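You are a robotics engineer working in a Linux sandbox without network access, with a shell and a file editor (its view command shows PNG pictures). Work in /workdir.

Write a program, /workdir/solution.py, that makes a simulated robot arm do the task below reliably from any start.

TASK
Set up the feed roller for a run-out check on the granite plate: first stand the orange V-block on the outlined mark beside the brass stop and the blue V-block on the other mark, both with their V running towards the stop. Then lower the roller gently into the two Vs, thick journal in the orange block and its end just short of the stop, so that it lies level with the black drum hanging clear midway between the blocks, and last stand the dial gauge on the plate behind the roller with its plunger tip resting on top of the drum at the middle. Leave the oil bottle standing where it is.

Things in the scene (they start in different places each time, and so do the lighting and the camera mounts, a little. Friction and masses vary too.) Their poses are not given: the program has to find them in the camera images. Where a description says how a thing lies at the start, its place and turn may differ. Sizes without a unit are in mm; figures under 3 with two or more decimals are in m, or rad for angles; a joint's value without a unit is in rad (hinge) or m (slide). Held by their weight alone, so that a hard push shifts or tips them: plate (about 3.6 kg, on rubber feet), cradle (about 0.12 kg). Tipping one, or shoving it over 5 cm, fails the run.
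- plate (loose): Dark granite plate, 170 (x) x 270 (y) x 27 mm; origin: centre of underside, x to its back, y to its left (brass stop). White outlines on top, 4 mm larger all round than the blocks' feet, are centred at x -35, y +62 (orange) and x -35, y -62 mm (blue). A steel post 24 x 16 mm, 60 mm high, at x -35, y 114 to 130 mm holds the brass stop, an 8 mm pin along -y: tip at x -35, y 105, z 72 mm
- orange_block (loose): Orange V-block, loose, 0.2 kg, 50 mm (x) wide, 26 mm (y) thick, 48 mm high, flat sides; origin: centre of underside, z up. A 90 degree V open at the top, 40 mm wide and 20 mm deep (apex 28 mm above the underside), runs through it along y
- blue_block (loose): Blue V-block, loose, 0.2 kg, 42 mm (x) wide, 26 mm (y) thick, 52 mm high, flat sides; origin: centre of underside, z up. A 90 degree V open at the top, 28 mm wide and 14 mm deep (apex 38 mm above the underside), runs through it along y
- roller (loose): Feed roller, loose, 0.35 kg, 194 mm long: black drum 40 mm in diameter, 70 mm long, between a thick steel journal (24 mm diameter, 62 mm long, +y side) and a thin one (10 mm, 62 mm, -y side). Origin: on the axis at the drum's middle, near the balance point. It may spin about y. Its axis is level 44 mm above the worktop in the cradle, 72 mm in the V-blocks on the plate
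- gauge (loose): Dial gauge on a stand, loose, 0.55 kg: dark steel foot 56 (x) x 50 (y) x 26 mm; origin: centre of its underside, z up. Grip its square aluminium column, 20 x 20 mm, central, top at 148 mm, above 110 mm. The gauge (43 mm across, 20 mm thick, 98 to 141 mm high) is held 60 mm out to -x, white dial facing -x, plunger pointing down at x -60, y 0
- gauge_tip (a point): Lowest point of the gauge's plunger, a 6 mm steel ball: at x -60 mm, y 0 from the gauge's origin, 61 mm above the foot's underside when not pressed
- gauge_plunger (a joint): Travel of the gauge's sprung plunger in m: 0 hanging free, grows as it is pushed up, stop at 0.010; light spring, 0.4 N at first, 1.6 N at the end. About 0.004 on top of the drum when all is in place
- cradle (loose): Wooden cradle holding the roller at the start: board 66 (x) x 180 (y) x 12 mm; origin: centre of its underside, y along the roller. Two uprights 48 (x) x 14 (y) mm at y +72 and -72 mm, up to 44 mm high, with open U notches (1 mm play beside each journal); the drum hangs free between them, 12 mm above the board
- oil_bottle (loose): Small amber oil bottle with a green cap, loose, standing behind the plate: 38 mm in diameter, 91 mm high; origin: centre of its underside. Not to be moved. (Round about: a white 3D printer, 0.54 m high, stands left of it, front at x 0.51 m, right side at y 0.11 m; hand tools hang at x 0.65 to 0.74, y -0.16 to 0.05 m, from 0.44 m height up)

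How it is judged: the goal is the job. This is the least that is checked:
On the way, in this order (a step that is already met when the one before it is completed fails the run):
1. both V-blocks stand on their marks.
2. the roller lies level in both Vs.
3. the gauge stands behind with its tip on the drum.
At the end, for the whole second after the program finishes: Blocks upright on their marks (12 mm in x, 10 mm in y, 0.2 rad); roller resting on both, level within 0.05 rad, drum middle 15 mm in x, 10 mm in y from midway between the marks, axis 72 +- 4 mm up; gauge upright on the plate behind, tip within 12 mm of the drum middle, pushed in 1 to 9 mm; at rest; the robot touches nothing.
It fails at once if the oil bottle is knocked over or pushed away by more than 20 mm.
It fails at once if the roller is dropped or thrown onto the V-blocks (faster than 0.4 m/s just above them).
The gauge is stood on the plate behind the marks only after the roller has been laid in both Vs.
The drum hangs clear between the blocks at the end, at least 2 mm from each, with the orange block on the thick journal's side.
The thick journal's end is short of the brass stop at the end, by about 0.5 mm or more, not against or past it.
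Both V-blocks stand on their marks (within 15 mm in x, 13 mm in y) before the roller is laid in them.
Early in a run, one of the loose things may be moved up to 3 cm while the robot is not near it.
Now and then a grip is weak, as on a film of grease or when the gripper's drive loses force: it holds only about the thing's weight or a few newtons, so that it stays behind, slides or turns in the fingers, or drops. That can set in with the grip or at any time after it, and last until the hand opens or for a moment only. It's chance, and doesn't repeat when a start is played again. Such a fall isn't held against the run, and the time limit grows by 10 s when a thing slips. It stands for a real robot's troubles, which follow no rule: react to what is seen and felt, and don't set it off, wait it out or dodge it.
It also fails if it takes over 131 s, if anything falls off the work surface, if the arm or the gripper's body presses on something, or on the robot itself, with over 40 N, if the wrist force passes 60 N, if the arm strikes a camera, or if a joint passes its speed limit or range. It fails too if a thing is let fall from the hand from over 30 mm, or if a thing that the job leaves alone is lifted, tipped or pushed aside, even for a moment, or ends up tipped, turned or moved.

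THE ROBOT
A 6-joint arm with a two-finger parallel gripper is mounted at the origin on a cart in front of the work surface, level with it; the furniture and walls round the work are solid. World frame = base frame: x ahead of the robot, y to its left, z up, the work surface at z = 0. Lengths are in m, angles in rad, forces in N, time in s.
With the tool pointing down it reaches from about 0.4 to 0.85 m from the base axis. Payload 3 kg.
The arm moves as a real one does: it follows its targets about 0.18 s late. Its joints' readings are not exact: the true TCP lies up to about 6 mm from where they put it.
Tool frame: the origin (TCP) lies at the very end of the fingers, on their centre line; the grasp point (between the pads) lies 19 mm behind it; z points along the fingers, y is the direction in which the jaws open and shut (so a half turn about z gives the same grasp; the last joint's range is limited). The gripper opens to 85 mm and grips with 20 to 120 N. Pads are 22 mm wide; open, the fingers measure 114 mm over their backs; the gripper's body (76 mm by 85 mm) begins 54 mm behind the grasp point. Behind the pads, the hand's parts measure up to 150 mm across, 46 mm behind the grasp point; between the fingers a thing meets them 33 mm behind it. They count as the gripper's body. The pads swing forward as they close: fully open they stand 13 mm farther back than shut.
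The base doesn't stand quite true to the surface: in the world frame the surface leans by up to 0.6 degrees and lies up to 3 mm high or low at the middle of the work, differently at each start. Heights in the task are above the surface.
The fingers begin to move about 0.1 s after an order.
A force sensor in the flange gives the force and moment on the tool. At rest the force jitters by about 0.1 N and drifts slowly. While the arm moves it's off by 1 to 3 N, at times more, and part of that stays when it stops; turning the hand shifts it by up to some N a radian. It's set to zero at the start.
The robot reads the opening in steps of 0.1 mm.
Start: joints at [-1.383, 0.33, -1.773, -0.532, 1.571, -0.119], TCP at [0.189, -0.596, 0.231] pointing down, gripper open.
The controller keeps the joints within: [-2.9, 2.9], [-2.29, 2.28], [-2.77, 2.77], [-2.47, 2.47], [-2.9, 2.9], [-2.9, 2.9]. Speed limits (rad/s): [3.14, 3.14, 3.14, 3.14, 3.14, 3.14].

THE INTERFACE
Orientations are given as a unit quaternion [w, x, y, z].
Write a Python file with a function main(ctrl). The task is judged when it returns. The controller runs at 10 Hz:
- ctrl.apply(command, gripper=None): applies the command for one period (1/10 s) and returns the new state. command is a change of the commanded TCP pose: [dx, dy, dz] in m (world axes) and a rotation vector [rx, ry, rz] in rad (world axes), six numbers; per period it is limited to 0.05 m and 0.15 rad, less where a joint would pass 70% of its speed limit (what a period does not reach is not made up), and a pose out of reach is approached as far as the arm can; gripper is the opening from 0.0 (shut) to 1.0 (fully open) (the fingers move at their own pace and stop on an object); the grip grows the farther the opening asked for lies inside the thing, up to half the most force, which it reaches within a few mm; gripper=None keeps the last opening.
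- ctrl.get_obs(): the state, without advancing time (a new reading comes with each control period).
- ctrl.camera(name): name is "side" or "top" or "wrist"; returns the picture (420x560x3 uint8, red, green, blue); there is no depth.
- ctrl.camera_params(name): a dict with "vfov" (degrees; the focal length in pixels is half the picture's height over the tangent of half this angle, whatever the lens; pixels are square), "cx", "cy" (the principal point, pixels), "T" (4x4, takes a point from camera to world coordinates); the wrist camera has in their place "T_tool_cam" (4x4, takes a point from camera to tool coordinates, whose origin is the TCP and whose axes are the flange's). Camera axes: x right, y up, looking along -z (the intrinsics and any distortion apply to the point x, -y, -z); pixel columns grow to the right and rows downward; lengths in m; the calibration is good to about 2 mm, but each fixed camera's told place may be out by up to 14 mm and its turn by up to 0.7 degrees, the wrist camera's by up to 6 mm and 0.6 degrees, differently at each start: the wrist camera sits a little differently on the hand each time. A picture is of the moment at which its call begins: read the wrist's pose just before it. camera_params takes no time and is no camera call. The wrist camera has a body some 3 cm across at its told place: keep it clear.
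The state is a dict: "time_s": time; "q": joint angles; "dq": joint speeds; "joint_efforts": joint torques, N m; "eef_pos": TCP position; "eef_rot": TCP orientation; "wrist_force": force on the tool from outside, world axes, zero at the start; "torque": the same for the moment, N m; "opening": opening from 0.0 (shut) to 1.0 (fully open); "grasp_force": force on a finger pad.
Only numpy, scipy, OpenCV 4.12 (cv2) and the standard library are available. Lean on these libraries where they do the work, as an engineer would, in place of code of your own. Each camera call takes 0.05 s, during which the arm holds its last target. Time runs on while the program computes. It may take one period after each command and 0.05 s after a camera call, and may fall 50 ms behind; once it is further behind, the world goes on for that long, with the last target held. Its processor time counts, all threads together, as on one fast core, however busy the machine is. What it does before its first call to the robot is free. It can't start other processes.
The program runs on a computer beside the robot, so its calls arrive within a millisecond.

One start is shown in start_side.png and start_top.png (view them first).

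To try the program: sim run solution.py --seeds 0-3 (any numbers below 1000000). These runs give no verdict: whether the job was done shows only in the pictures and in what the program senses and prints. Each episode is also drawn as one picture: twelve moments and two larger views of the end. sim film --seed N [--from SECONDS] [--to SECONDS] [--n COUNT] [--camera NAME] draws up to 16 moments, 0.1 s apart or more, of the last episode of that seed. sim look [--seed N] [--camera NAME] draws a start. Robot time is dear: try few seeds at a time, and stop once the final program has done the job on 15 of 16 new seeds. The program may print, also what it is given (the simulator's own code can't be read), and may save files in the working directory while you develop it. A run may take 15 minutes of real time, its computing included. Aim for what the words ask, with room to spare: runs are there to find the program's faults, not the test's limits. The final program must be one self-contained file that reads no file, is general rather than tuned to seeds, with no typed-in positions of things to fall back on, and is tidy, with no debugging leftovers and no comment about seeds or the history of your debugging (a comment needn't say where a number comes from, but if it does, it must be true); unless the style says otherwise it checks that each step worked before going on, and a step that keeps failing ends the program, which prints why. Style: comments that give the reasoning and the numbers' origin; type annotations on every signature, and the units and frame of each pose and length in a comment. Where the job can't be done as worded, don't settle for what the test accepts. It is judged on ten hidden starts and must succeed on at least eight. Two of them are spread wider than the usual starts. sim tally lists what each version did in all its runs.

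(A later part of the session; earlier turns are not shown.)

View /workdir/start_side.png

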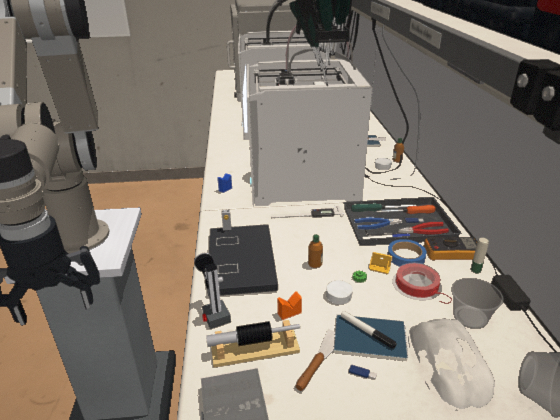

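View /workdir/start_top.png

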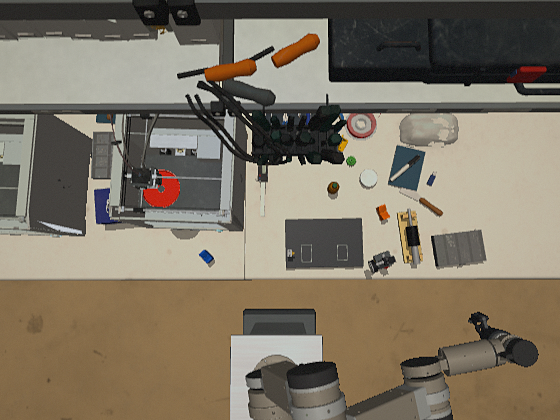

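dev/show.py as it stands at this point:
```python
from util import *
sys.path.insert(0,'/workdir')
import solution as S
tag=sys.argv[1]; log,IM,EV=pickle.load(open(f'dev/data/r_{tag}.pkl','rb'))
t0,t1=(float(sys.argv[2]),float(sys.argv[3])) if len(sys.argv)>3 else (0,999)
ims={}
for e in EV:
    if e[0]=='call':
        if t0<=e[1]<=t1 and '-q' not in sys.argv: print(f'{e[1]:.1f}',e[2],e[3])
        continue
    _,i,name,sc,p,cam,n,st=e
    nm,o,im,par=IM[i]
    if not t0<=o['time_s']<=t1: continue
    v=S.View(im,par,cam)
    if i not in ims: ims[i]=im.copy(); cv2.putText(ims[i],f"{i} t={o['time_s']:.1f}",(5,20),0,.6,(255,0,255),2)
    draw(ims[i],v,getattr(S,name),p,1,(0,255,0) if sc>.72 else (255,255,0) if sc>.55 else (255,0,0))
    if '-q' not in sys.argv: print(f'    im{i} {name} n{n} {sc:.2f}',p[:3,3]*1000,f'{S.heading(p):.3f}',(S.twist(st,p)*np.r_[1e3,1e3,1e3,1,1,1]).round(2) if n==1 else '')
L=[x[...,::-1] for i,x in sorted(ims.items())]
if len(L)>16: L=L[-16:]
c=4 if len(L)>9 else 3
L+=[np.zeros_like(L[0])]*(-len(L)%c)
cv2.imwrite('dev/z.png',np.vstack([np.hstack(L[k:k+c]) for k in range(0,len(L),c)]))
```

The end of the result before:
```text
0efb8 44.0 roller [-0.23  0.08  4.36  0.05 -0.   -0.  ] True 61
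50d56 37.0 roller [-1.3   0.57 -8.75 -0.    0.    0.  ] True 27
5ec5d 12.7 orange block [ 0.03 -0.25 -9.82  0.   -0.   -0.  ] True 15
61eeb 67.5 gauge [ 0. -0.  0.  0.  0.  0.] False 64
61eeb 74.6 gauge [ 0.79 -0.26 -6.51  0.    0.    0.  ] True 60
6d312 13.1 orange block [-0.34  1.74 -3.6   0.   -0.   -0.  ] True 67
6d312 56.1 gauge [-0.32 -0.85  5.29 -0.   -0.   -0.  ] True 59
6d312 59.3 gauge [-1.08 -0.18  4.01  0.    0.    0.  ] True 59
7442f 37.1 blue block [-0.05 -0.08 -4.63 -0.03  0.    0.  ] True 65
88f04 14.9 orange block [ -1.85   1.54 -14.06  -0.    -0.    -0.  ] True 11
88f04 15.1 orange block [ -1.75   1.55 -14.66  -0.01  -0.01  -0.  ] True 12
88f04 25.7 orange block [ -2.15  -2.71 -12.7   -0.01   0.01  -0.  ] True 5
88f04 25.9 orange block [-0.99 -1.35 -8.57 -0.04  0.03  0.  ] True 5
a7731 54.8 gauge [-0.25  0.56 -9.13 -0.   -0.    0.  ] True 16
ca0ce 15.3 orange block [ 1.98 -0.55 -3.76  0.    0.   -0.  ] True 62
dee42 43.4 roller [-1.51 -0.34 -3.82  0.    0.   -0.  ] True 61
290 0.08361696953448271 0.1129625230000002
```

```bash
cd /workdir; python3 - <<'E'
import ast,re
s=open('solution.py').read();t=ast.parse(s)
for n in ast.walk(t):
    if isinstance(n,ast.FunctionDef):
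        if n.returns is None or any(a.annotation is None and a.arg!='self' for a in n.args.args): print('annot',n.name)
        if not ast.get_docstring(n) and n.name!='__init__': print('doc',n.name)
names=[n.name for n in ast.walk(t) if isinstance(n,(ast.FunctionDef,ast.ClassDef))]+[x.id for n in t.body if isinstance(n,ast.Assign) for tg in n.targets for x in ast.walk(tg) if isinstance(x,ast.Name)]+[a.asname or a.name for n in t.body if isinstance(n,(ast.Import,ast.ImportFrom)) for a in n.names]
print([n for n in names if len(re.findall(r'\b'+n+r'\b',s))<2])
print(re.findall(r'.*(?:seed|debug|TODO|open\().*',s,re.I))
E
wc -l solution.py; sim run solution.py --seeds 202
```

```text
['main', 'annotations']
[]
1569 solution.py
seed 202: ran (66.7 s, 4.65 s of it while the program computed)
  peaks (forces smoothed over 0.04 s; joint_speed as a share of its limit): {'wrist_N': 14.07, 'joint_speed': 0.51}
  printed:
     19.2 s  orange block is off its place by x -3.0, y -2.8, z -0.1 mm, lean 0.006, turn 0.005 rad
     37.7 s  blue block is off its place by x -0.0, y -1.8, z -0.3 mm, lean 0.003, turn 0.006 rad
     51.2 s  roller is off its place by x -0.0, y -0.4, z 0.4 mm, lean 0.003, turn -0.001 rad
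     65.3 s  gauge is off its place by x -0.1, y -0.5, z -0.2 mm, lean 0.001, turn -0.000 rad
     65.3 s  done: blocks, roller and gauge are in place
seed 202 drawn, picture: /workdir/pics/film_40_202.png
1 run
```

```bash
cd /workdir; md5sum solution.py; sim run solution.py --seeds 300-303
```

```text
d504c275cda8f09a25e9ccc3fecaa301  solution.py
seed 300: ran (73.78 s, 5.63 s of it while the program computed)
  peaks (forces smoothed over 0.04 s; joint_speed as a share of its limit): {'wrist_N': 26.81, 'joint_speed': 0.52}
  printed:
     22.1 s  orange block is off its place by x -0.6, y -2.1, z 0.1 mm, lean 0.003, turn 0.003 rad
     43.3 s  blue block is off its place by x 0.1, y -0.8, z -0.1 mm, lean 0.001, turn 0.014 rad
     56.4 s  roller is off its place by x 0.4, y -2.4, z 0.3 mm, lean 0.004, turn 0.008 rad
     72.4 s  gauge is off its place by x 0.0, y -0.8, z -0.2 mm, lean 0.003, turn 0.002 rad
     72.4 s  done: blocks, roller and gauge are in place
seed 301: ran (68.13 s, 5.38 s of it while the program computed)
  peaks (forces smoothed over 0.04 s; joint_speed as a share of its limit): {'wrist_N': 10.4, 'joint_speed': 0.54}
  printed:
     23.4 s  orange block is off its place by x 0.7, y -1.6, z 0.3 mm, lean 0.003, turn 0.003 rad
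     37.9 s  blue block is off its place by x 3.1, y -0.9, z -0.2 mm, lean 0.002, turn 0.027 rad
     50.0 s  roller is off its place by x 0.0, y -0.8, z 1.0 mm, lean 0.003, turn -0.001 rad
     66.7 s  gauge is off its place by x 0.8, y -0.2, z -0.0 mm, lean 0.005, turn 0.002 rad
     66.7 s  done: blocks, roller and gauge are in place
seed 302: ran (67.9 s, 4.75 s of it while the program computed)
  peaks (forces smoothed over 0.04 s; joint_speed as a share of its limit): {'wrist_N': 16.93, 'joint_speed': 0.49}
  printed:
     19.5 s  orange block is off its place by x -1.2, y -3.9, z 0.2 mm, lean 0.000, turn 0.002 rad
     33.9 s  blue block is off its place by x 1.8, y 0.2, z -0.1 mm, lean 0.002, turn 0.012 rad
     47.6 s  roller is off its place by x 0.0, y -0.2, z 0.5 mm, lean 0.003, turn 0.001 rad
     66.5 s  gauge is off its place by x -0.0, y 0.4, z -0.0 mm, lean 0.003, turn 0.003 rad
     66.5 s  done: blocks, roller and gauge are in place
seed 303: ran (99.31 s, 7.26 s of it while the program computed)
  peaks (forces smoothed over 0.04 s; joint_speed as a share of its limit): {'wrist_N': 14.12, 'joint_speed': 0.5}
  printed:
     24.1 s  orange block is off its place by x 0.3, y 1.6, z -0.1 mm, lean 0.001, turn 0.003 rad
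     33.0 s  blue block: the grip is weak
     35.7 s  blue block is off its place by x -89.2, y -142.7, z -28.3 mm, lean 0.002, turn -1.382 rad
     49.4 s  blue block is off its place by x 0.1, y 0.1, z -0.0 mm, lean 0.002, turn 0.008 rad
     56.5 s  roller: the grip is weak
     59.0 s  roller is off its place by x 47.4, y -296.0, z -27.7 mm, lean 0.003, turn 1.507 rad
     65.6 s  roller: the grip is weak
     68.1 s  roller is off its place by x 47.3, y -297.3, z -27.7 mm, lean 0.003, turn 1.506 rad
     81.0 s  roller is off its place by x 0.1, y -1.7, z 0.3 mm, lean 0.005, turn 0.004 rad
     97.9 s  gauge is off its place by x 0.2, y -0.4, z -0.0 mm, lean 0.002, turn -0.000 rad
     97.9 s  done: blocks, roller and gauge are in place
seed 300 drawn, picture: /workdir/pics/film_44_300.png
seed 301 drawn, picture: /workdir/pics/film_44_301.png
seed 302 drawn, picture: /workdir/pics/film_44_302.png
seed 303 drawn, picture: /workdir/pics/film_44_303.png
4 run
```

View /workdir/pics/film_44_303.png

View /workdir/pics/film_44_302.png

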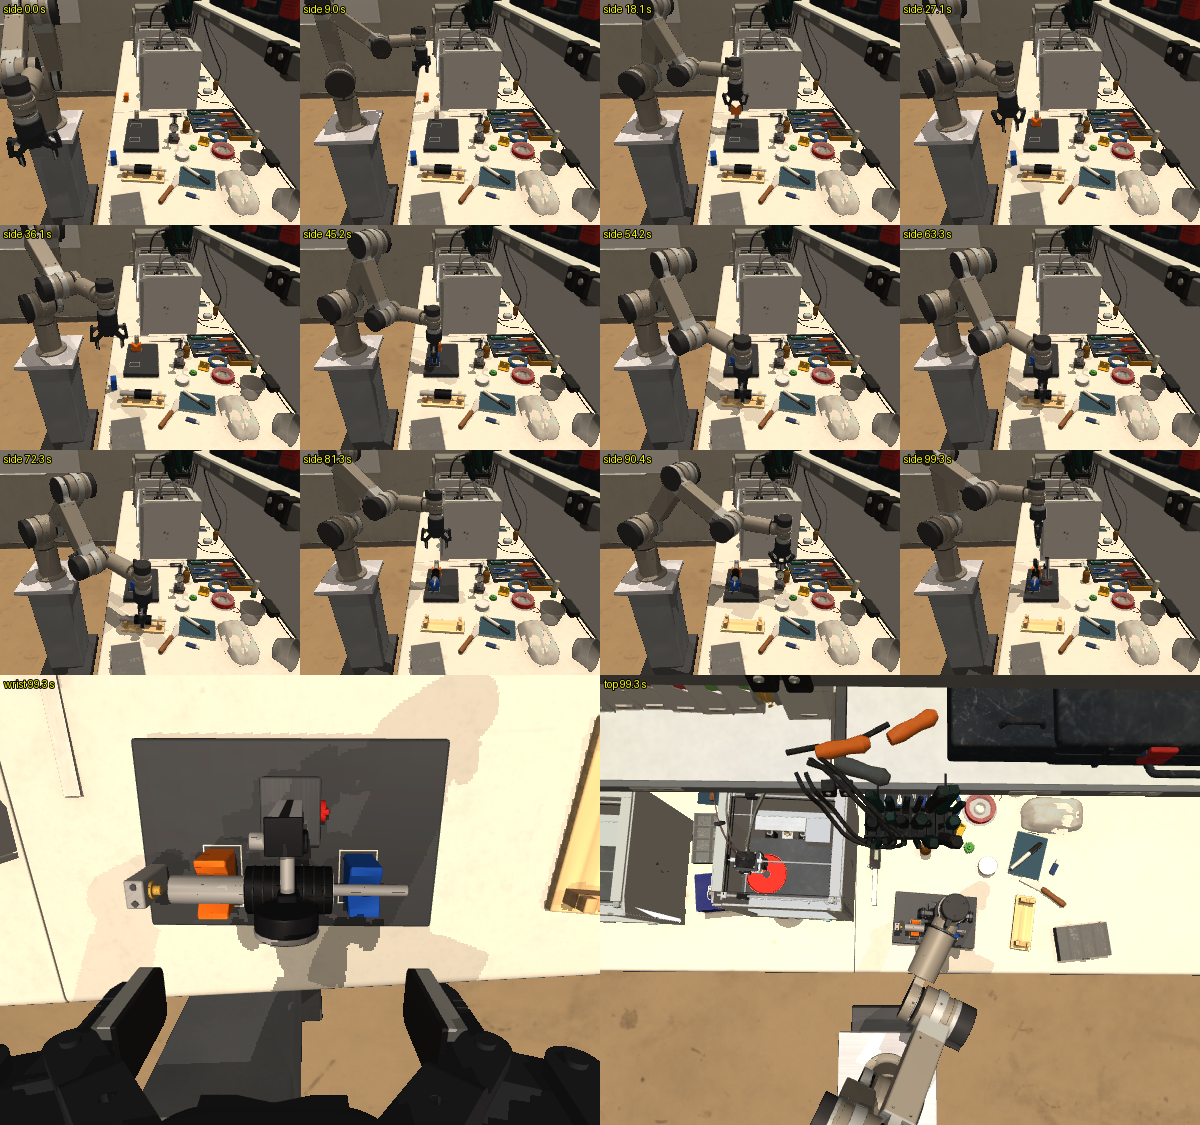

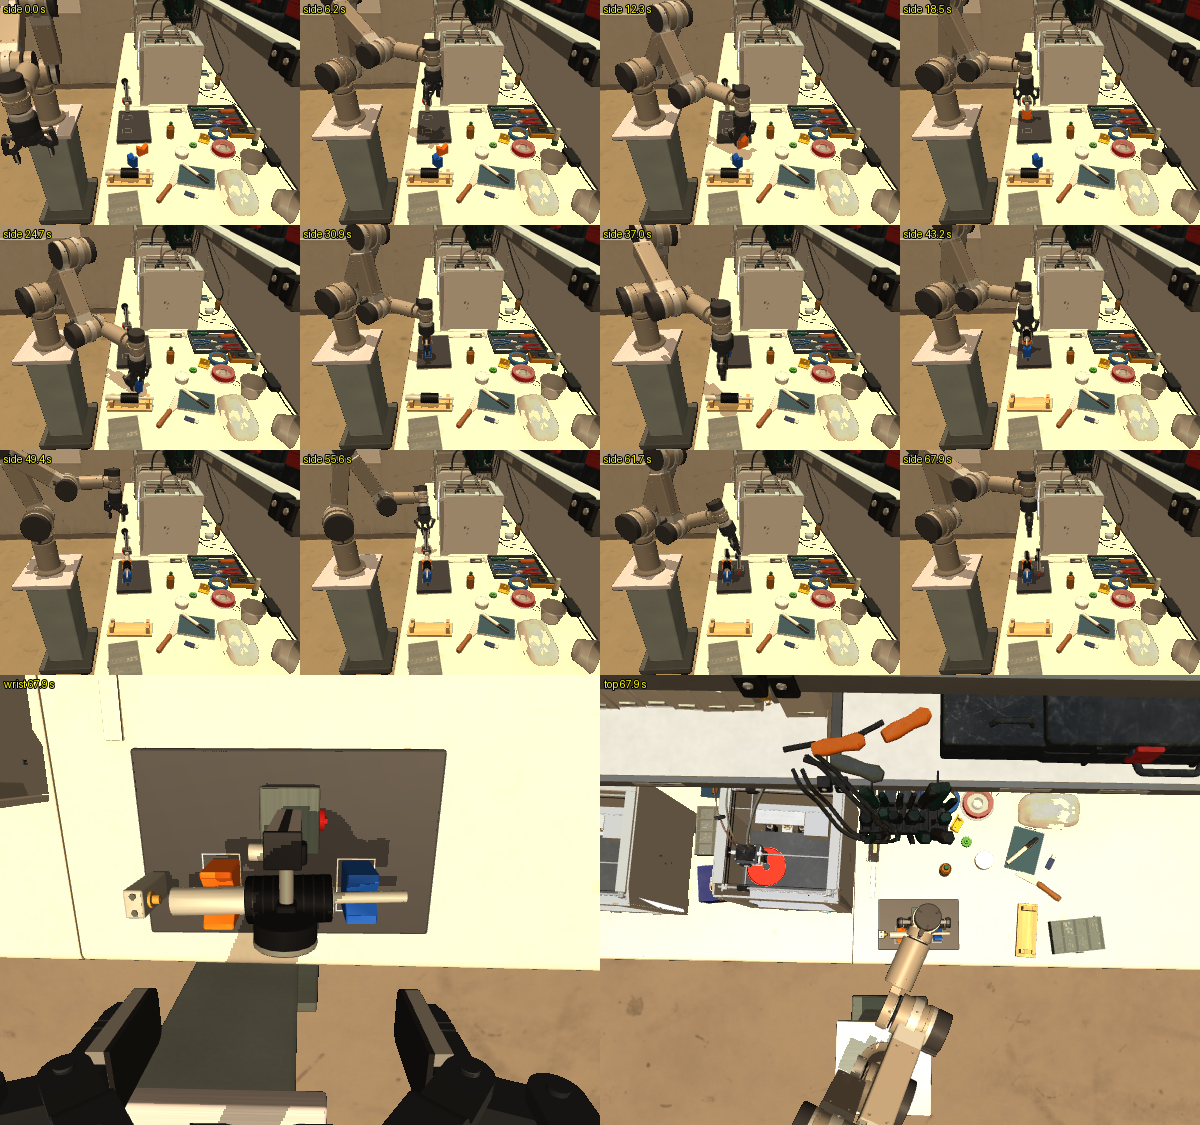

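```bash
cd /workdir; sim run dev/run.py --seeds 303 | tee /tmp/o; t=$(grep -o 'tag .*' /tmp/o | cut -d' ' -f2); python3 dev/scan.py $t; python3 dev/show.py $t 35 60 | grep -A5 'measure_held'
```

```text
seed 303: ran (68.95 s, 5.2 s of it while the program computed)
  peaks (forces smoothed over 0.04 s; joint_speed as a share of its limit): {'wrist_N': 9.94, 'joint_speed': 0.51}
  printed:
     24.2 s  orange block is off its place by x 0.3, y 2.2, z 0.1 mm, lean 0.003, turn -0.020 rad
     38.8 s  blue block is off its place by x 0.0, y 0.1, z -0.1 mm, lean 0.002, turn 0.008 rad
     51.1 s  roller is off its place by x -0.2, y -3.4, z 0.3 mm, lean 0.005, turn 0.001 rad
     67.5 s  gauge is off its place by x -0.2, y 0.4, z -0.2 mm, lean 0.001, turn 0.003 rad
     67.5 s  done: blocks, roller and gauge are in place
    tag fe5f2
seed 303 drawn, picture: /workdir/pics/film_45_303.png
1 run
fe5f2 pads 0.73 F@44.1=9(pick,g60) F@59.0=8(measure_held,g61)
44.2 measure_held ['roller']
    im14 ROLLER n1 0.75 [ 515.7807 -444.2937   56.8333] 1.450 [-1.35  0.08 -0.77 -0.   -0.03 -0.  ]
    im14 ROLLER n1 0.74 [ 515.8735 -444.3129   57.9813] 1.450 [-1.26  0.06  0.38  0.    0.   -0.  ]
    im14 ROLLER n21 0.68 [ 512.8585 -443.9912   46.5895] 1.449 
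    im14 ROLLER n21 0.64 [ 512.4633 -443.9481   39.4009] 1.449 
47.1 measure_held ['roller']
    im15 ROLLER n1 0.73 [ 487.0444 -147.8536  115.9869] -0.056 [-0.03  0.02  0.8  -0.06  0.    0.  ]
    im15 ROLLER n21 0.62 [ 486.9409 -149.6818  100.4156] -0.059 
    im15 ROLLER n21 0.57 [ 487.1544 -146.3077   88.8396] -0.060 
    im15 BLUE n1 0.92 [ 482.3731 -209.8552   27.9499] -0.064 [-0.61  0.81  0.58 -0.    0.   -0.01]
48.4 lower_to_touch ['']
--
59.0 measure_held ['gauge']
    im18 GAUGE n1 0.84 [ 709.1629 -193.0331   11.1946] 1.392 [-0.12  1.09 -1.29 -0.    0.    0.  ]
    im18 GAUGE n1 0.85 [ 709.2304 -192.701    11.3042] 1.392 [-0.05  1.42 -1.18 -0.    0.    0.  ]
    im18 GAUGE n21 0.83 [ 709.1125 -193.4196   10.2114] 1.392 
    im18 GAUGE n21 0.69 [ 708.2155 -199.2123   -1.1919] 1.390
```

```bash
cd /workdir; sim run solution.py --seeds 304-307
```

```text
seed 304: ran (70.5 s, 4.95 s of it while the program computed)
  peaks (forces smoothed over 0.04 s; joint_speed as a share of its limit): {'wrist_N': 11.02, 'joint_speed': 0.51}
  printed:
     22.1 s  orange block is off its place by x 0.2, y -2.0, z 0.1 mm, lean 0.003, turn 0.005 rad
     38.9 s  blue block is off its place by x -0.4, y -0.6, z -0.2 mm, lean 0.002, turn -0.004 rad
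     55.1 s  roller is off its place by x 0.1, y -2.1, z 0.7 mm, lean 0.002, turn 0.003 rad
     69.1 s  gauge is off its place by x 0.7, y -0.2, z -0.1 mm, lean 0.006, turn -0.010 rad
     69.1 s  done: blocks, roller and gauge are in place
seed 305: ran (73.44 s, 5.29 s of it while the program computed)
  peaks (forces smoothed over 0.04 s; joint_speed as a share of its limit): {'wrist_N': 8.57, 'joint_speed': 0.48}
  printed:
     23.7 s  orange block is off its place by x -0.2, y -2.6, z -0.0 mm, lean 0.002, turn 0.001 rad
     39.1 s  blue block is off its place by x -0.3, y -0.2, z -0.2 mm, lean 0.001, turn -0.020 rad
     54.8 s  roller is off its place by x 0.1, y -0.4, z 0.6 mm, lean 0.001, turn 0.001 rad
     72.0 s  gauge is off its place by x 0.5, y -1.2, z -0.4 mm, lean 0.004, turn 0.008 rad
     72.0 s  done: blocks, roller and gauge are in place
seed 306: ran (71.95 s, 5.45 s of it while the program computed)
  peaks (forces smoothed over 0.04 s; joint_speed as a share of its limit): {'wrist_N': 24.29, 'joint_speed': 0.51}
  printed:
     23.7 s  orange block is off its place by x 0.6, y 1.5, z -0.1 mm, lean 0.001, turn 0.010 rad
     41.2 s  blue block is off its place by x 0.7, y 1.3, z 0.3 mm, lean 0.002, turn -0.052 rad
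     54.8 s  roller is off its place by x -0.1, y -2.2, z 0.5 mm, lean 0.002, turn -0.000 rad
     70.5 s  gauge is off its place by x 0.5, y -1.1, z -0.1 mm, lean 0.006, turn -0.003 rad
     70.5 s  done: blocks, roller and gauge are in place
seed 307: ran (69.09 s, 4.84 s of it while the program computed)
  peaks (forces smoothed over 0.04 s; joint_speed as a share of its limit): {'wrist_N': 14.35, 'joint_speed': 0.51}
  printed:
     20.1 s  orange block is off its place by x 0.3, y -2.5, z -0.1 mm, lean 0.005, turn 0.003 rad
     38.1 s  blue block is off its place by x -0.0, y -3.4, z 0.1 mm, lean 0.004, turn -0.004 rad
     52.0 s  roller is off its place by x -0.1, y -1.0, z 0.7 mm, lean 0.002, turn 0.000 rad
     67.7 s  gauge is off its place by x 0.7, y -0.9, z 0.1 mm, lean 0.004, turn 0.003 rad
     67.7 s  done: blocks, roller and gauge are in place
seed 304 drawn, picture: /workdir/pics/film_49_304.png
seed 305 drawn, picture: /workdir/pics/film_49_305.png
seed 306 drawn, picture: /workdir/pics/film_49_306.png
seed 307 drawn, picture: /workdir/pics/film_49_307.png
4 run
```

```bash
cd /workdir; sim run solution.py --seeds 308-311
```

```text
seed 308: ran (81.42 s, 5.47 s of it while the program computed)
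  peaks (forces smoothed over 0.04 s; joint_speed as a share of its limit): {'wrist_N': 26.94, 'joint_speed': 0.44}
  printed:
     22.1 s  orange block is off its place by x 0.5, y -2.8, z 0.0 mm, lean 0.005, turn 0.002 rad
     31.3 s  blue block: the grip is weak
     34.0 s  blue block is off its place by x -29.0, y 324.2, z -27.0 mm, lean 0.004, turn 1.539 rad
     48.9 s  blue block is off its place by x -0.2, y -3.5, z -0.3 mm, lean 0.009, turn 0.001 rad
     65.3 s  roller is off its place by x 0.0, y -3.1, z -0.3 mm, lean 0.004, turn 0.001 rad
     80.0 s  gauge is off its place by x 0.5, y 0.3, z -0.3 mm, lean 0.004, turn -0.004 rad
     80.0 s  done: blocks, roller and gauge are in place
seed 309: ran (67.2 s, 4.65 s of it while the program computed)
  peaks (forces smoothed over 0.04 s; joint_speed as a share of its limit): {'wrist_N': 8.6, 'joint_speed': 0.47}
  printed:
     19.5 s  orange block is off its place by x -1.7, y 0.9, z -0.1 mm, lean 0.000, turn 0.009 rad
     34.2 s  blue block is off its place by x 1.8, y -2.0, z 0.2 mm, lean 0.001, turn 0.014 rad
     48.4 s  roller is off its place by x 0.2, y -2.6, z 0.1 mm, lean 0.000, turn 0.000 rad
     65.8 s  gauge is off its place by x 0.3, y -0.0, z -0.1 mm, lean 0.002, turn -0.009 rad
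     65.8 s  done: blocks, roller and gauge are in place
seed 310: ran (82.93 s, 6.38 s of it while the program computed)
  peaks (forces smoothed over 0.04 s; joint_speed as a share of its limit): {'wrist_N': 32.32, 'joint_speed': 0.52}
  printed:
     23.2 s  orange block is off its place by x 0.4, y -1.9, z -0.3 mm, lean 0.001, turn 0.008 rad
     40.8 s  blue block is off its place by x 0.7, y -0.4, z -0.1 mm, lean 0.001, turn 0.012 rad
     48.4 s  roller: the grip is weak
     50.9 s  roller is off its place by x -10.4, y -365.9, z -26.4 mm, lean 0.002, turn 1.213 rad
     65.4 s  roller is off its place by x -0.1, y -1.5, z 1.2 mm, lean 0.004, turn -0.001 rad
     81.5 s  gauge is off its place by x 1.2, y 0.1, z 0.2 mm, lean 0.003, turn -0.019 rad
     81.5 s  done: blocks, roller and gauge are in place
seed 311: ran (67.28 s, 4.83 s of it while the program computed)
  peaks (forces smoothed over 0.04 s; joint_speed as a share of its limit): {'wrist_N': 13.08, 'joint_speed': 0.47}
  printed:
     23.3 s  orange block is off its place by x -0.3, y 1.2, z -0.1 mm, lean 0.003, turn 0.010 rad
     37.5 s  blue block is off its place by x 0.6, y -0.2, z 0.2 mm, lean 0.004, turn 0.017 rad
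     52.0 s  roller is off its place by x 0.2, y -1.0, z 0.6 mm, lean 0.004, turn 0.004 rad
     65.8 s  gauge is off its place by x 0.3, y 0.3, z -0.1 mm, lean 0.003, turn -0.006 rad
     65.8 s  done: blocks, roller and gauge are in place
seed 308 drawn, picture: /workdir/pics/film_53_308.png
seed 309 drawn, picture: /workdir/pics/film_53_309.png
seed 310 drawn, picture: /workdir/pics/film_53_310.png
seed 311 drawn, picture: /workdir/pics/film_53_311.png
4 run
```

```bash
cd /workdir; sim run solution.py --seeds 312-315
```

```text
seed 312: ran (66.03 s, 4.38 s of it while the program computed)
  peaks (forces smoothed over 0.04 s; joint_speed as a share of its limit): {'wrist_N': 9.45, 'joint_speed': 0.5}
  printed:
     19.7 s  orange block is off its place by x 0.7, y -2.2, z 0.2 mm, lean 0.006, turn -0.003 rad
     35.7 s  blue block is off its place by x 0.5, y -1.9, z -0.1 mm, lean 0.004, turn 0.049 rad
     51.3 s  roller is off its place by x -0.3, y -1.8, z 0.7 mm, lean 0.004, turn -0.007 rad
     64.6 s  gauge is off its place by x 0.9, y -0.2, z -0.3 mm, lean 0.005, turn 0.002 rad
     64.6 s  done: blocks, roller and gauge are in place
seed 313: ran (68.58 s, 4.83 s of it while the program computed)
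  peaks (forces smoothed over 0.04 s; joint_speed as a share of its limit): {'wrist_N': 12.63, 'joint_speed': 0.51}
  printed:
     21.6 s  orange block is off its place by x -0.6, y 1.1, z -0.1 mm, lean 0.001, turn 0.003 rad
     35.2 s  blue block is off its place by x 1.7, y 0.9, z 0.0 mm, lean 0.001, turn -0.029 rad
     50.6 s  roller is off its place by x 0.1, y -2.6, z -0.2 mm, lean 0.005, turn 0.002 rad
     67.2 s  gauge is off its place by x -0.5, y -0.9, z -0.0 mm, lean 0.001, turn 0.008 rad
     67.2 s  done: blocks, roller and gauge are in place
seed 314: ran (68.88 s, 5.03 s of it while the program computed)
  peaks (forces smoothed over 0.04 s; joint_speed as a share of its limit): {'wrist_N': 17.18, 'joint_speed': 0.52}
  printed:
     22.4 s  orange block is off its place by x 1.6, y 3.1, z 0.1 mm, lean 0.003, turn -0.012 rad
     38.3 s  blue block is off its place by x 0.3, y -0.4, z -0.0 mm, lean 0.003, turn -0.009 rad
     52.4 s  roller is off its place by x 0.1, y -1.2, z 0.3 mm, lean 0.002, turn 0.001 rad
     67.5 s  gauge is off its place by x 0.5, y -0.1, z 0.1 mm, lean 0.001, turn -0.012 rad
     67.5 s  done: blocks, roller and gauge are in place
seed 315: ran (82.44 s, 5.64 s of it while the program computed)
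  peaks (forces smoothed over 0.04 s; joint_speed as a share of its limit): {'wrist_N': 22.29, 'joint_speed': 0.52}
  printed:
     20.2 s  orange block is off its place by x -0.0, y -1.2, z 0.2 mm, lean 0.002, turn 0.001 rad
     38.1 s  blue block is off its place by x 0.6, y -0.7, z -0.3 mm, lean 0.002, turn -0.013 rad
     41.3 s  the gauge has to make way for the roller
     67.2 s  roller is off its place by x -0.3, y -1.8, z 0.2 mm, lean 0.001, turn -0.004 rad
     81.0 s  gauge is off its place by x -0.5, y -0.0, z 0.0 mm, lean 0.005, turn -0.003 rad
     81.0 s  done: blocks, roller and gauge are in place
seed 312 drawn, picture: /workdir/pics/film_57_312.png
seed 313 drawn, picture: /workdir/pics/film_57_313.png
seed 314 drawn, picture: /workdir/pics/film_57_314.png
seed 315 drawn, picture: /workdir/pics/film_57_315.png
4 run
```

```bash
cd /workdir; python3 - <<'E'
import cv2,glob,numpy as np
fs=[sorted(glob.glob(f'pics/film_*_{s}.png'))[0] for s in range(300,316)]
W=[];T=[]
for s,f in zip(range(300,316),fs):
    im=cv2.imread(f); w=im[690:990,70:520].copy(); t=im[760:1000,800:1160].copy()
    for x,L in((w,W),(t,T)): cv2.putText(x,str(s),(5,22),0,.7,(255,0,255),2); L.append(x)
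for n,L in(('w',W),('t',T)): cv2.imwrite(f'dev/end_{n}.png',np.vstack([np.hstack(L[k:k+4]) for k in range(0,16,4)]))
E
sim tally; md5sum solution.py
```

View /workdir/dev/end_w.png

View /workdir/dev/end_t.png

View /workdir/pics/film_57_315.png

```text
versions 1-2: 4 runs
version 3, dev/run.py: 3 runs, on seeds 0-2; peak wrist force 35 N, highest fall 0 mm, largest shift of a thing to be left alone 0 mm
version 4, dev/run.py: 4 runs, on seeds 3-6; peak wrist force 20 N, highest fall 0 mm, largest shift of a thing to be left alone 0 mm
version 5, dev/run.py: 8 runs, on seeds 7-14; peak wrist force 22 N, highest fall 1 mm, largest shift of a thing to be left alone 1 mm
version 6, dev/run_i.py: 3 runs, on seeds 15-17; peak wrist force 24 N, highest fall 73 mm, largest shift of a thing to be left alone 0 mm
version 7, dev/run_s.py: 1 runs, on seeds 15; peak wrist force 16 N, highest fall 0 mm, largest shift of a thing to be left alone 0 mm
version 8, dev/run_i.py: 2 runs, on seeds 18-19; peak wrist force 21 N, highest fall 1 mm, largest shift of a thing to be left alone 0 mm
version 9, dev/run_i.py: 4 runs, on seeds 20-23; peak wrist force 31 N, highest fall 526 mm, largest shift of a thing to be left alone 2 mm
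version 10, dev/run_i.py: 2 runs, on seeds 21-22; peak wrist force 15 N, highest fall 2 mm, largest shift of a thing to be left alone 1 mm
version 11, dev/run.py: 4 runs, on seeds 105,129,133,145; peak wrist force 29 N, highest fall 0 mm, largest shift of a thing to be left alone 0 mm
version 12, dev/run.py: 4 runs, on seeds 200-203; peak wrist force 14 N, highest fall 2 mm, largest shift of a thing to be left alone 1 mm
version 13, solution.py as it stands: 17 runs, on seeds 202,300-315; peak wrist force 32 N, highest fall 2 mm, largest shift of a thing to be left alone 3 mm
version 14, dev/run.py: 1 runs, on seeds 303; peak wrist force 10 N, highest fall 2 mm, largest shift of a thing to be left alone 0 mm
d504c275cda8f09a25e9ccc3fecaa301  solution.py
```

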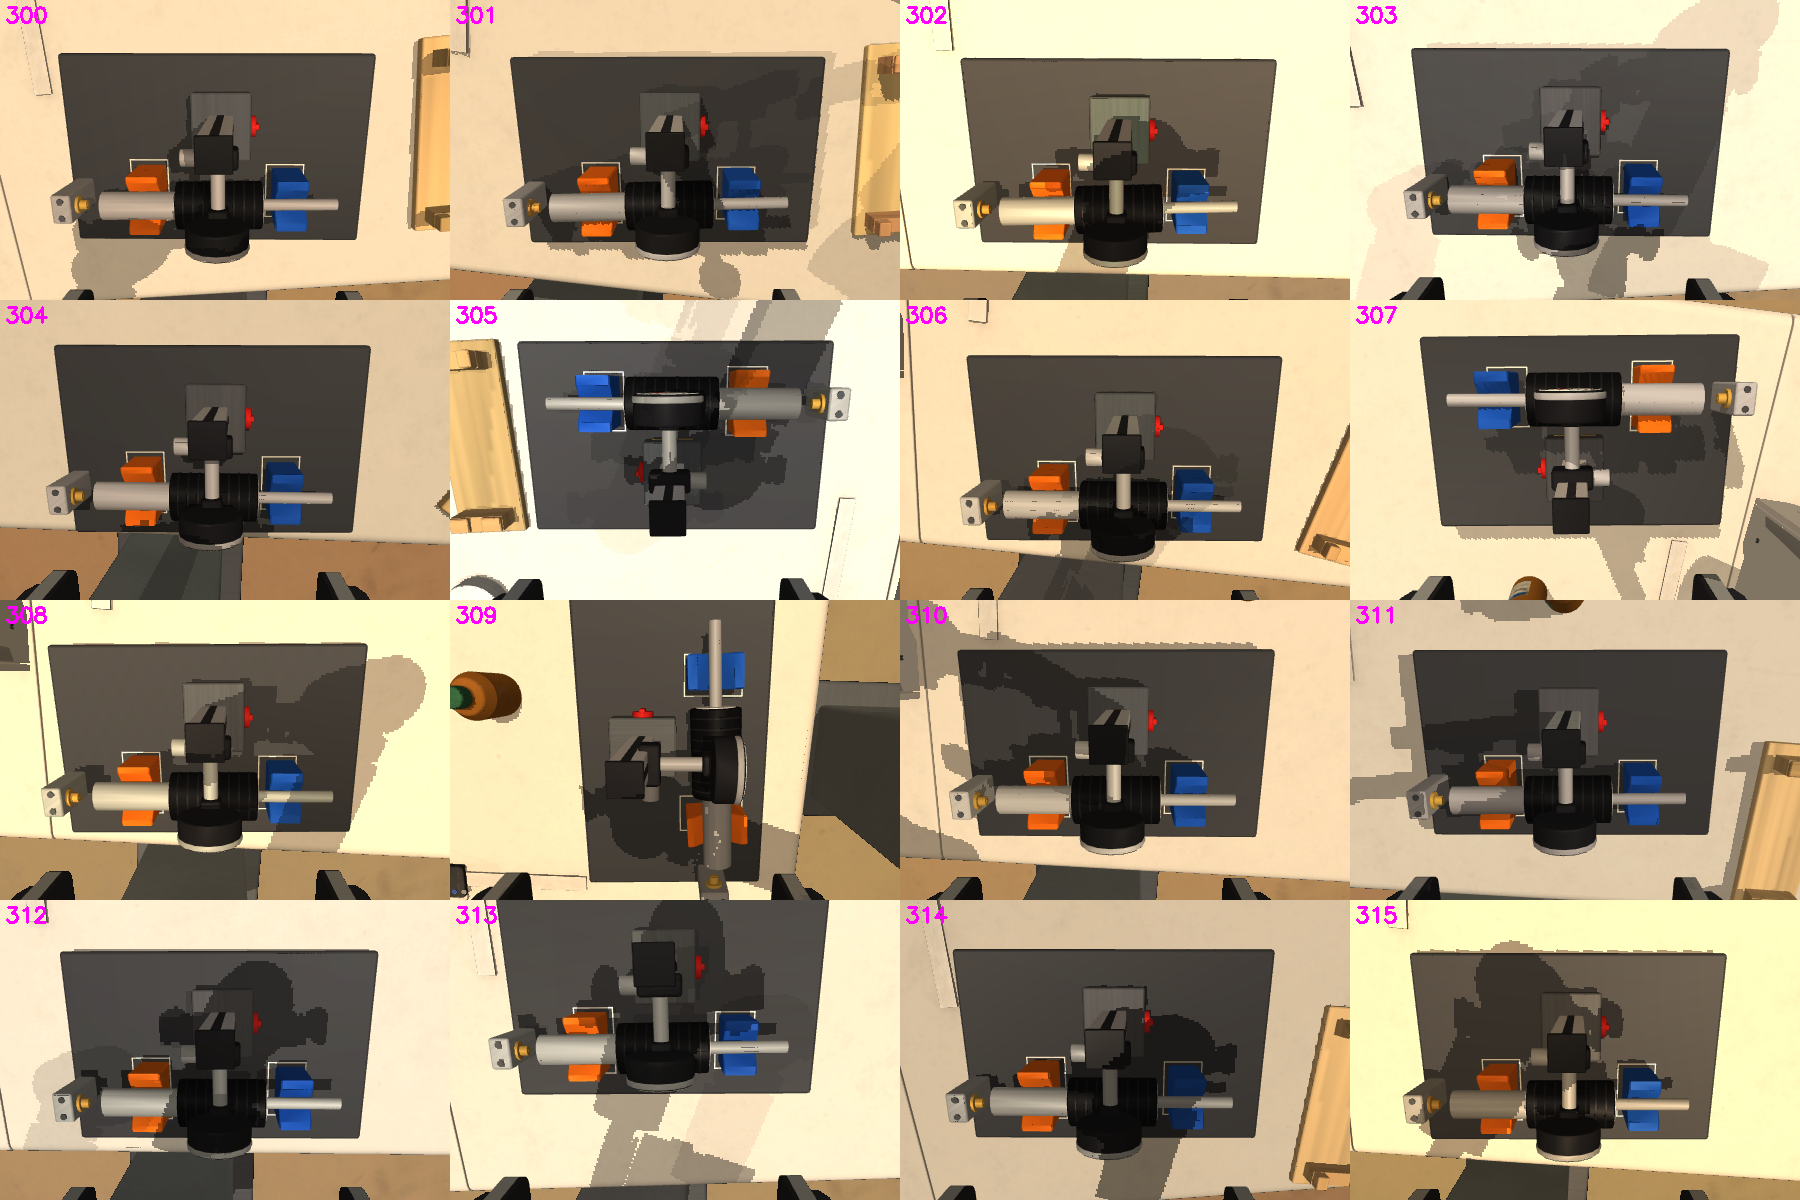

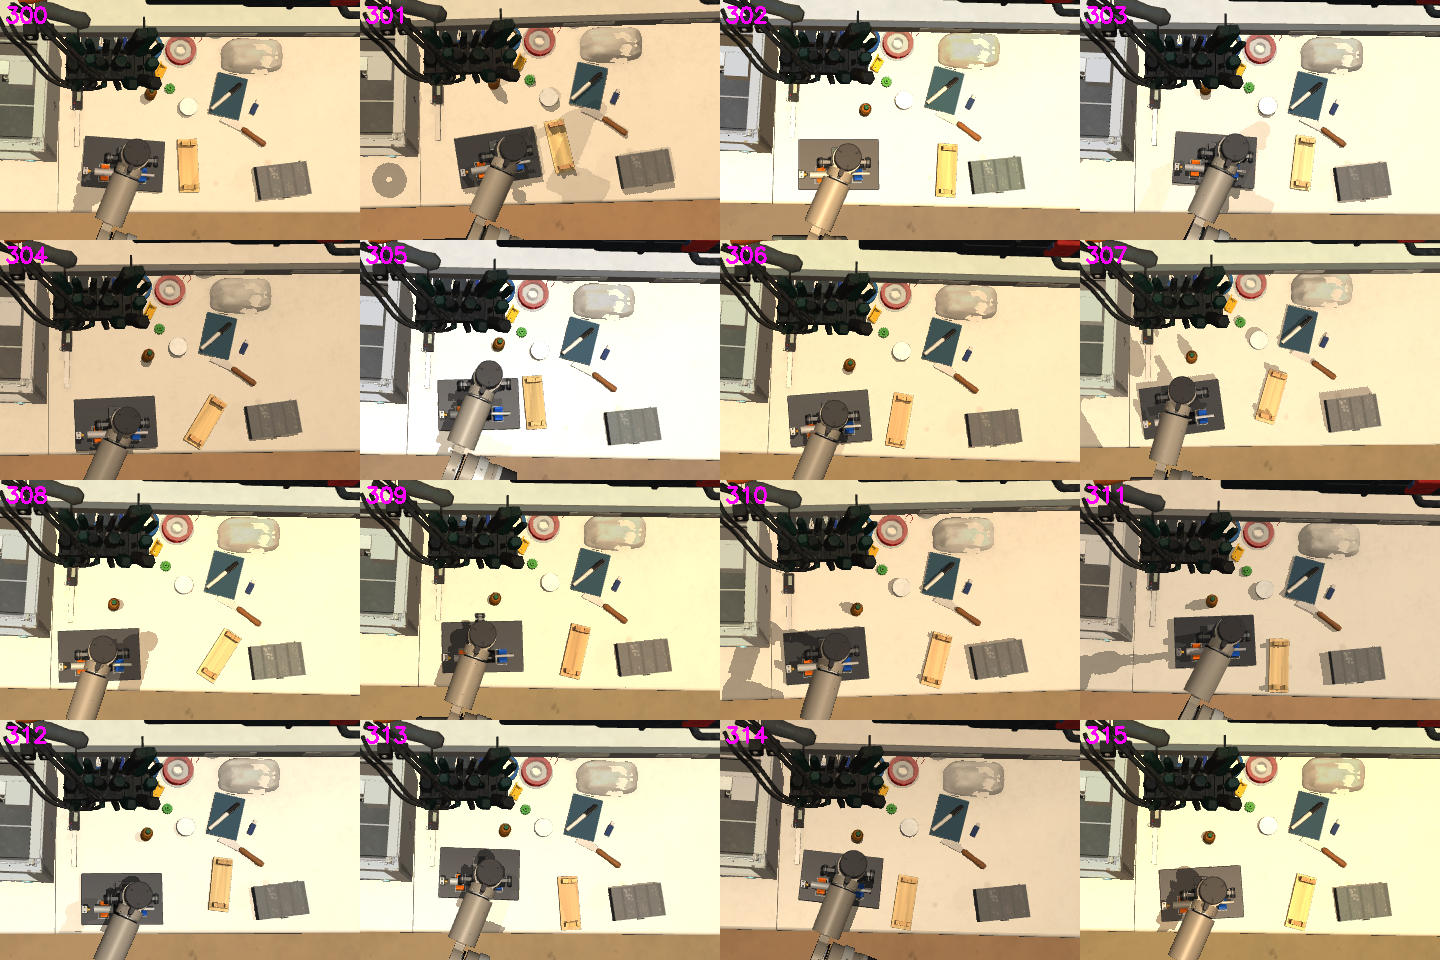

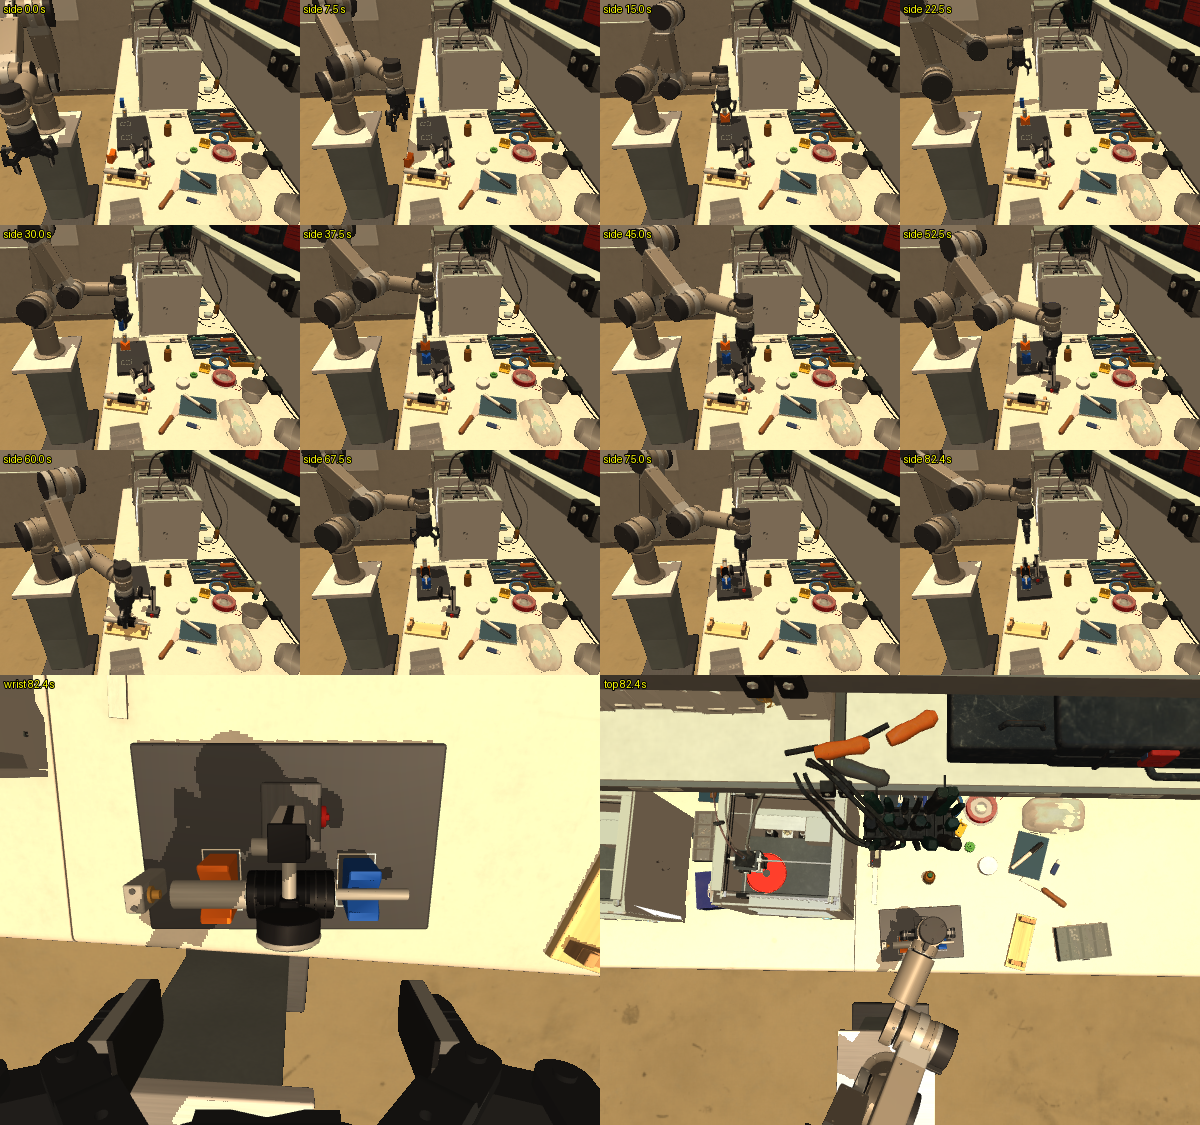

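```bash
cd /workdir; for s in 310 300; do sim film --seed $s --n 2 --camera top; done; python3 -c "
import cv2,glob,os
for f in sorted(glob.glob('pics/*'),key=os.path.getmtime)[-2:]: print(f,cv2.imread(f).shape)"
```

```text
picture: /workdir/pics/part_2_310.png
picture: /workdir/pics/part_3_300.png
pics/part_2_310.png (450, 1200, 3)
pics/part_3_300.png (450, 1200, 3)
```

```bash
cd /workdir; for s in $(seq 300 315) 202; do sim film --seed $s --n 2 --camera top; done > /tmp/f; python3 - <<'E'
import cv2,numpy as np
L=[]
for l in open('/tmp/f'):
    f=l.split()[-1]; im=cv2.imread(f); a,b=im[:,:600],im[:,600:]
    d=np.clip(cv2.absdiff(a,b).astype(int)*3,0,255).astype(np.uint8)[110:320,220:540].copy()
    d=cv2.resize(d,None,fx=1.25,fy=1.25)
    cv2.putText(d,f[-7:-4],(5,20),0,.6,(255,0,255),2); L.append(d)
L+=[L[0]*0]*3
cv2.imwrite('dev/z.png',np.vstack([np.hstack(L[k:k+4]) for k in range(0,20,4)]))
E
```

View /workdir/dev/z.png

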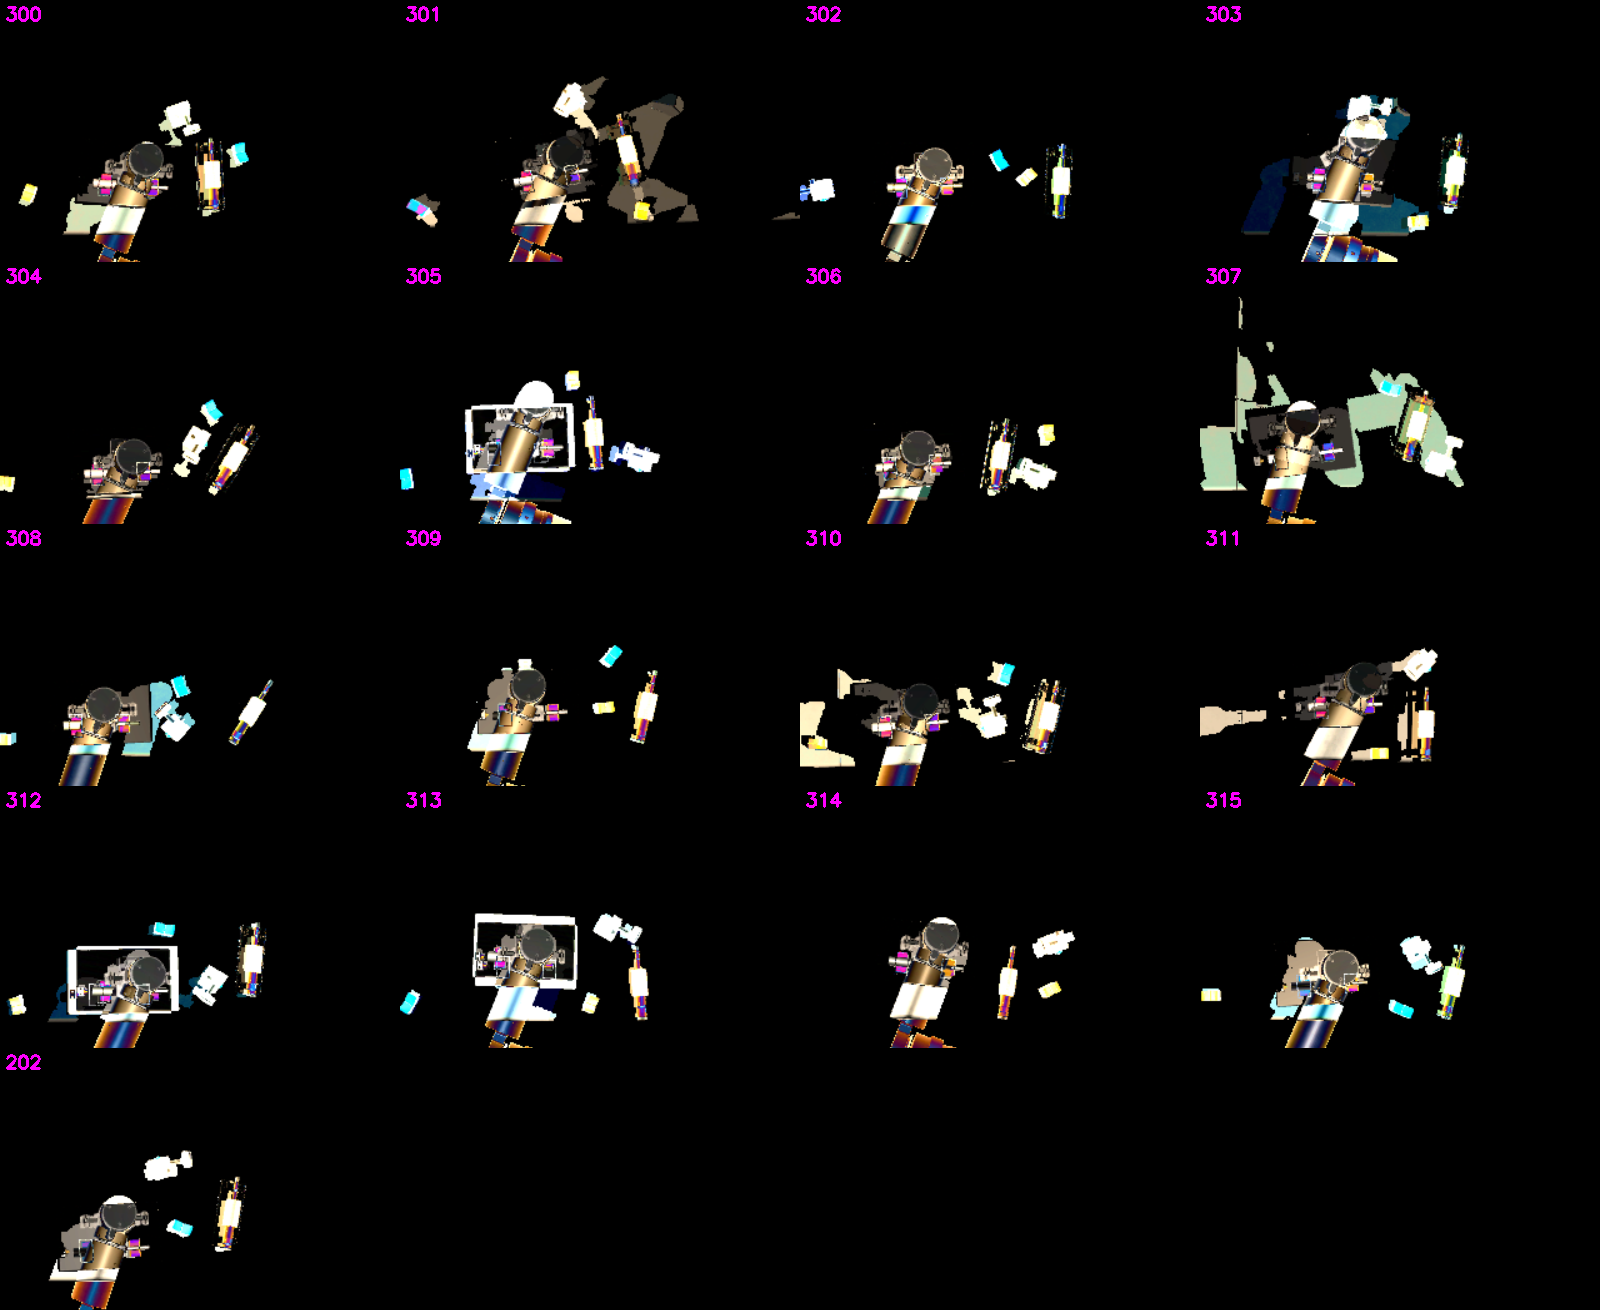

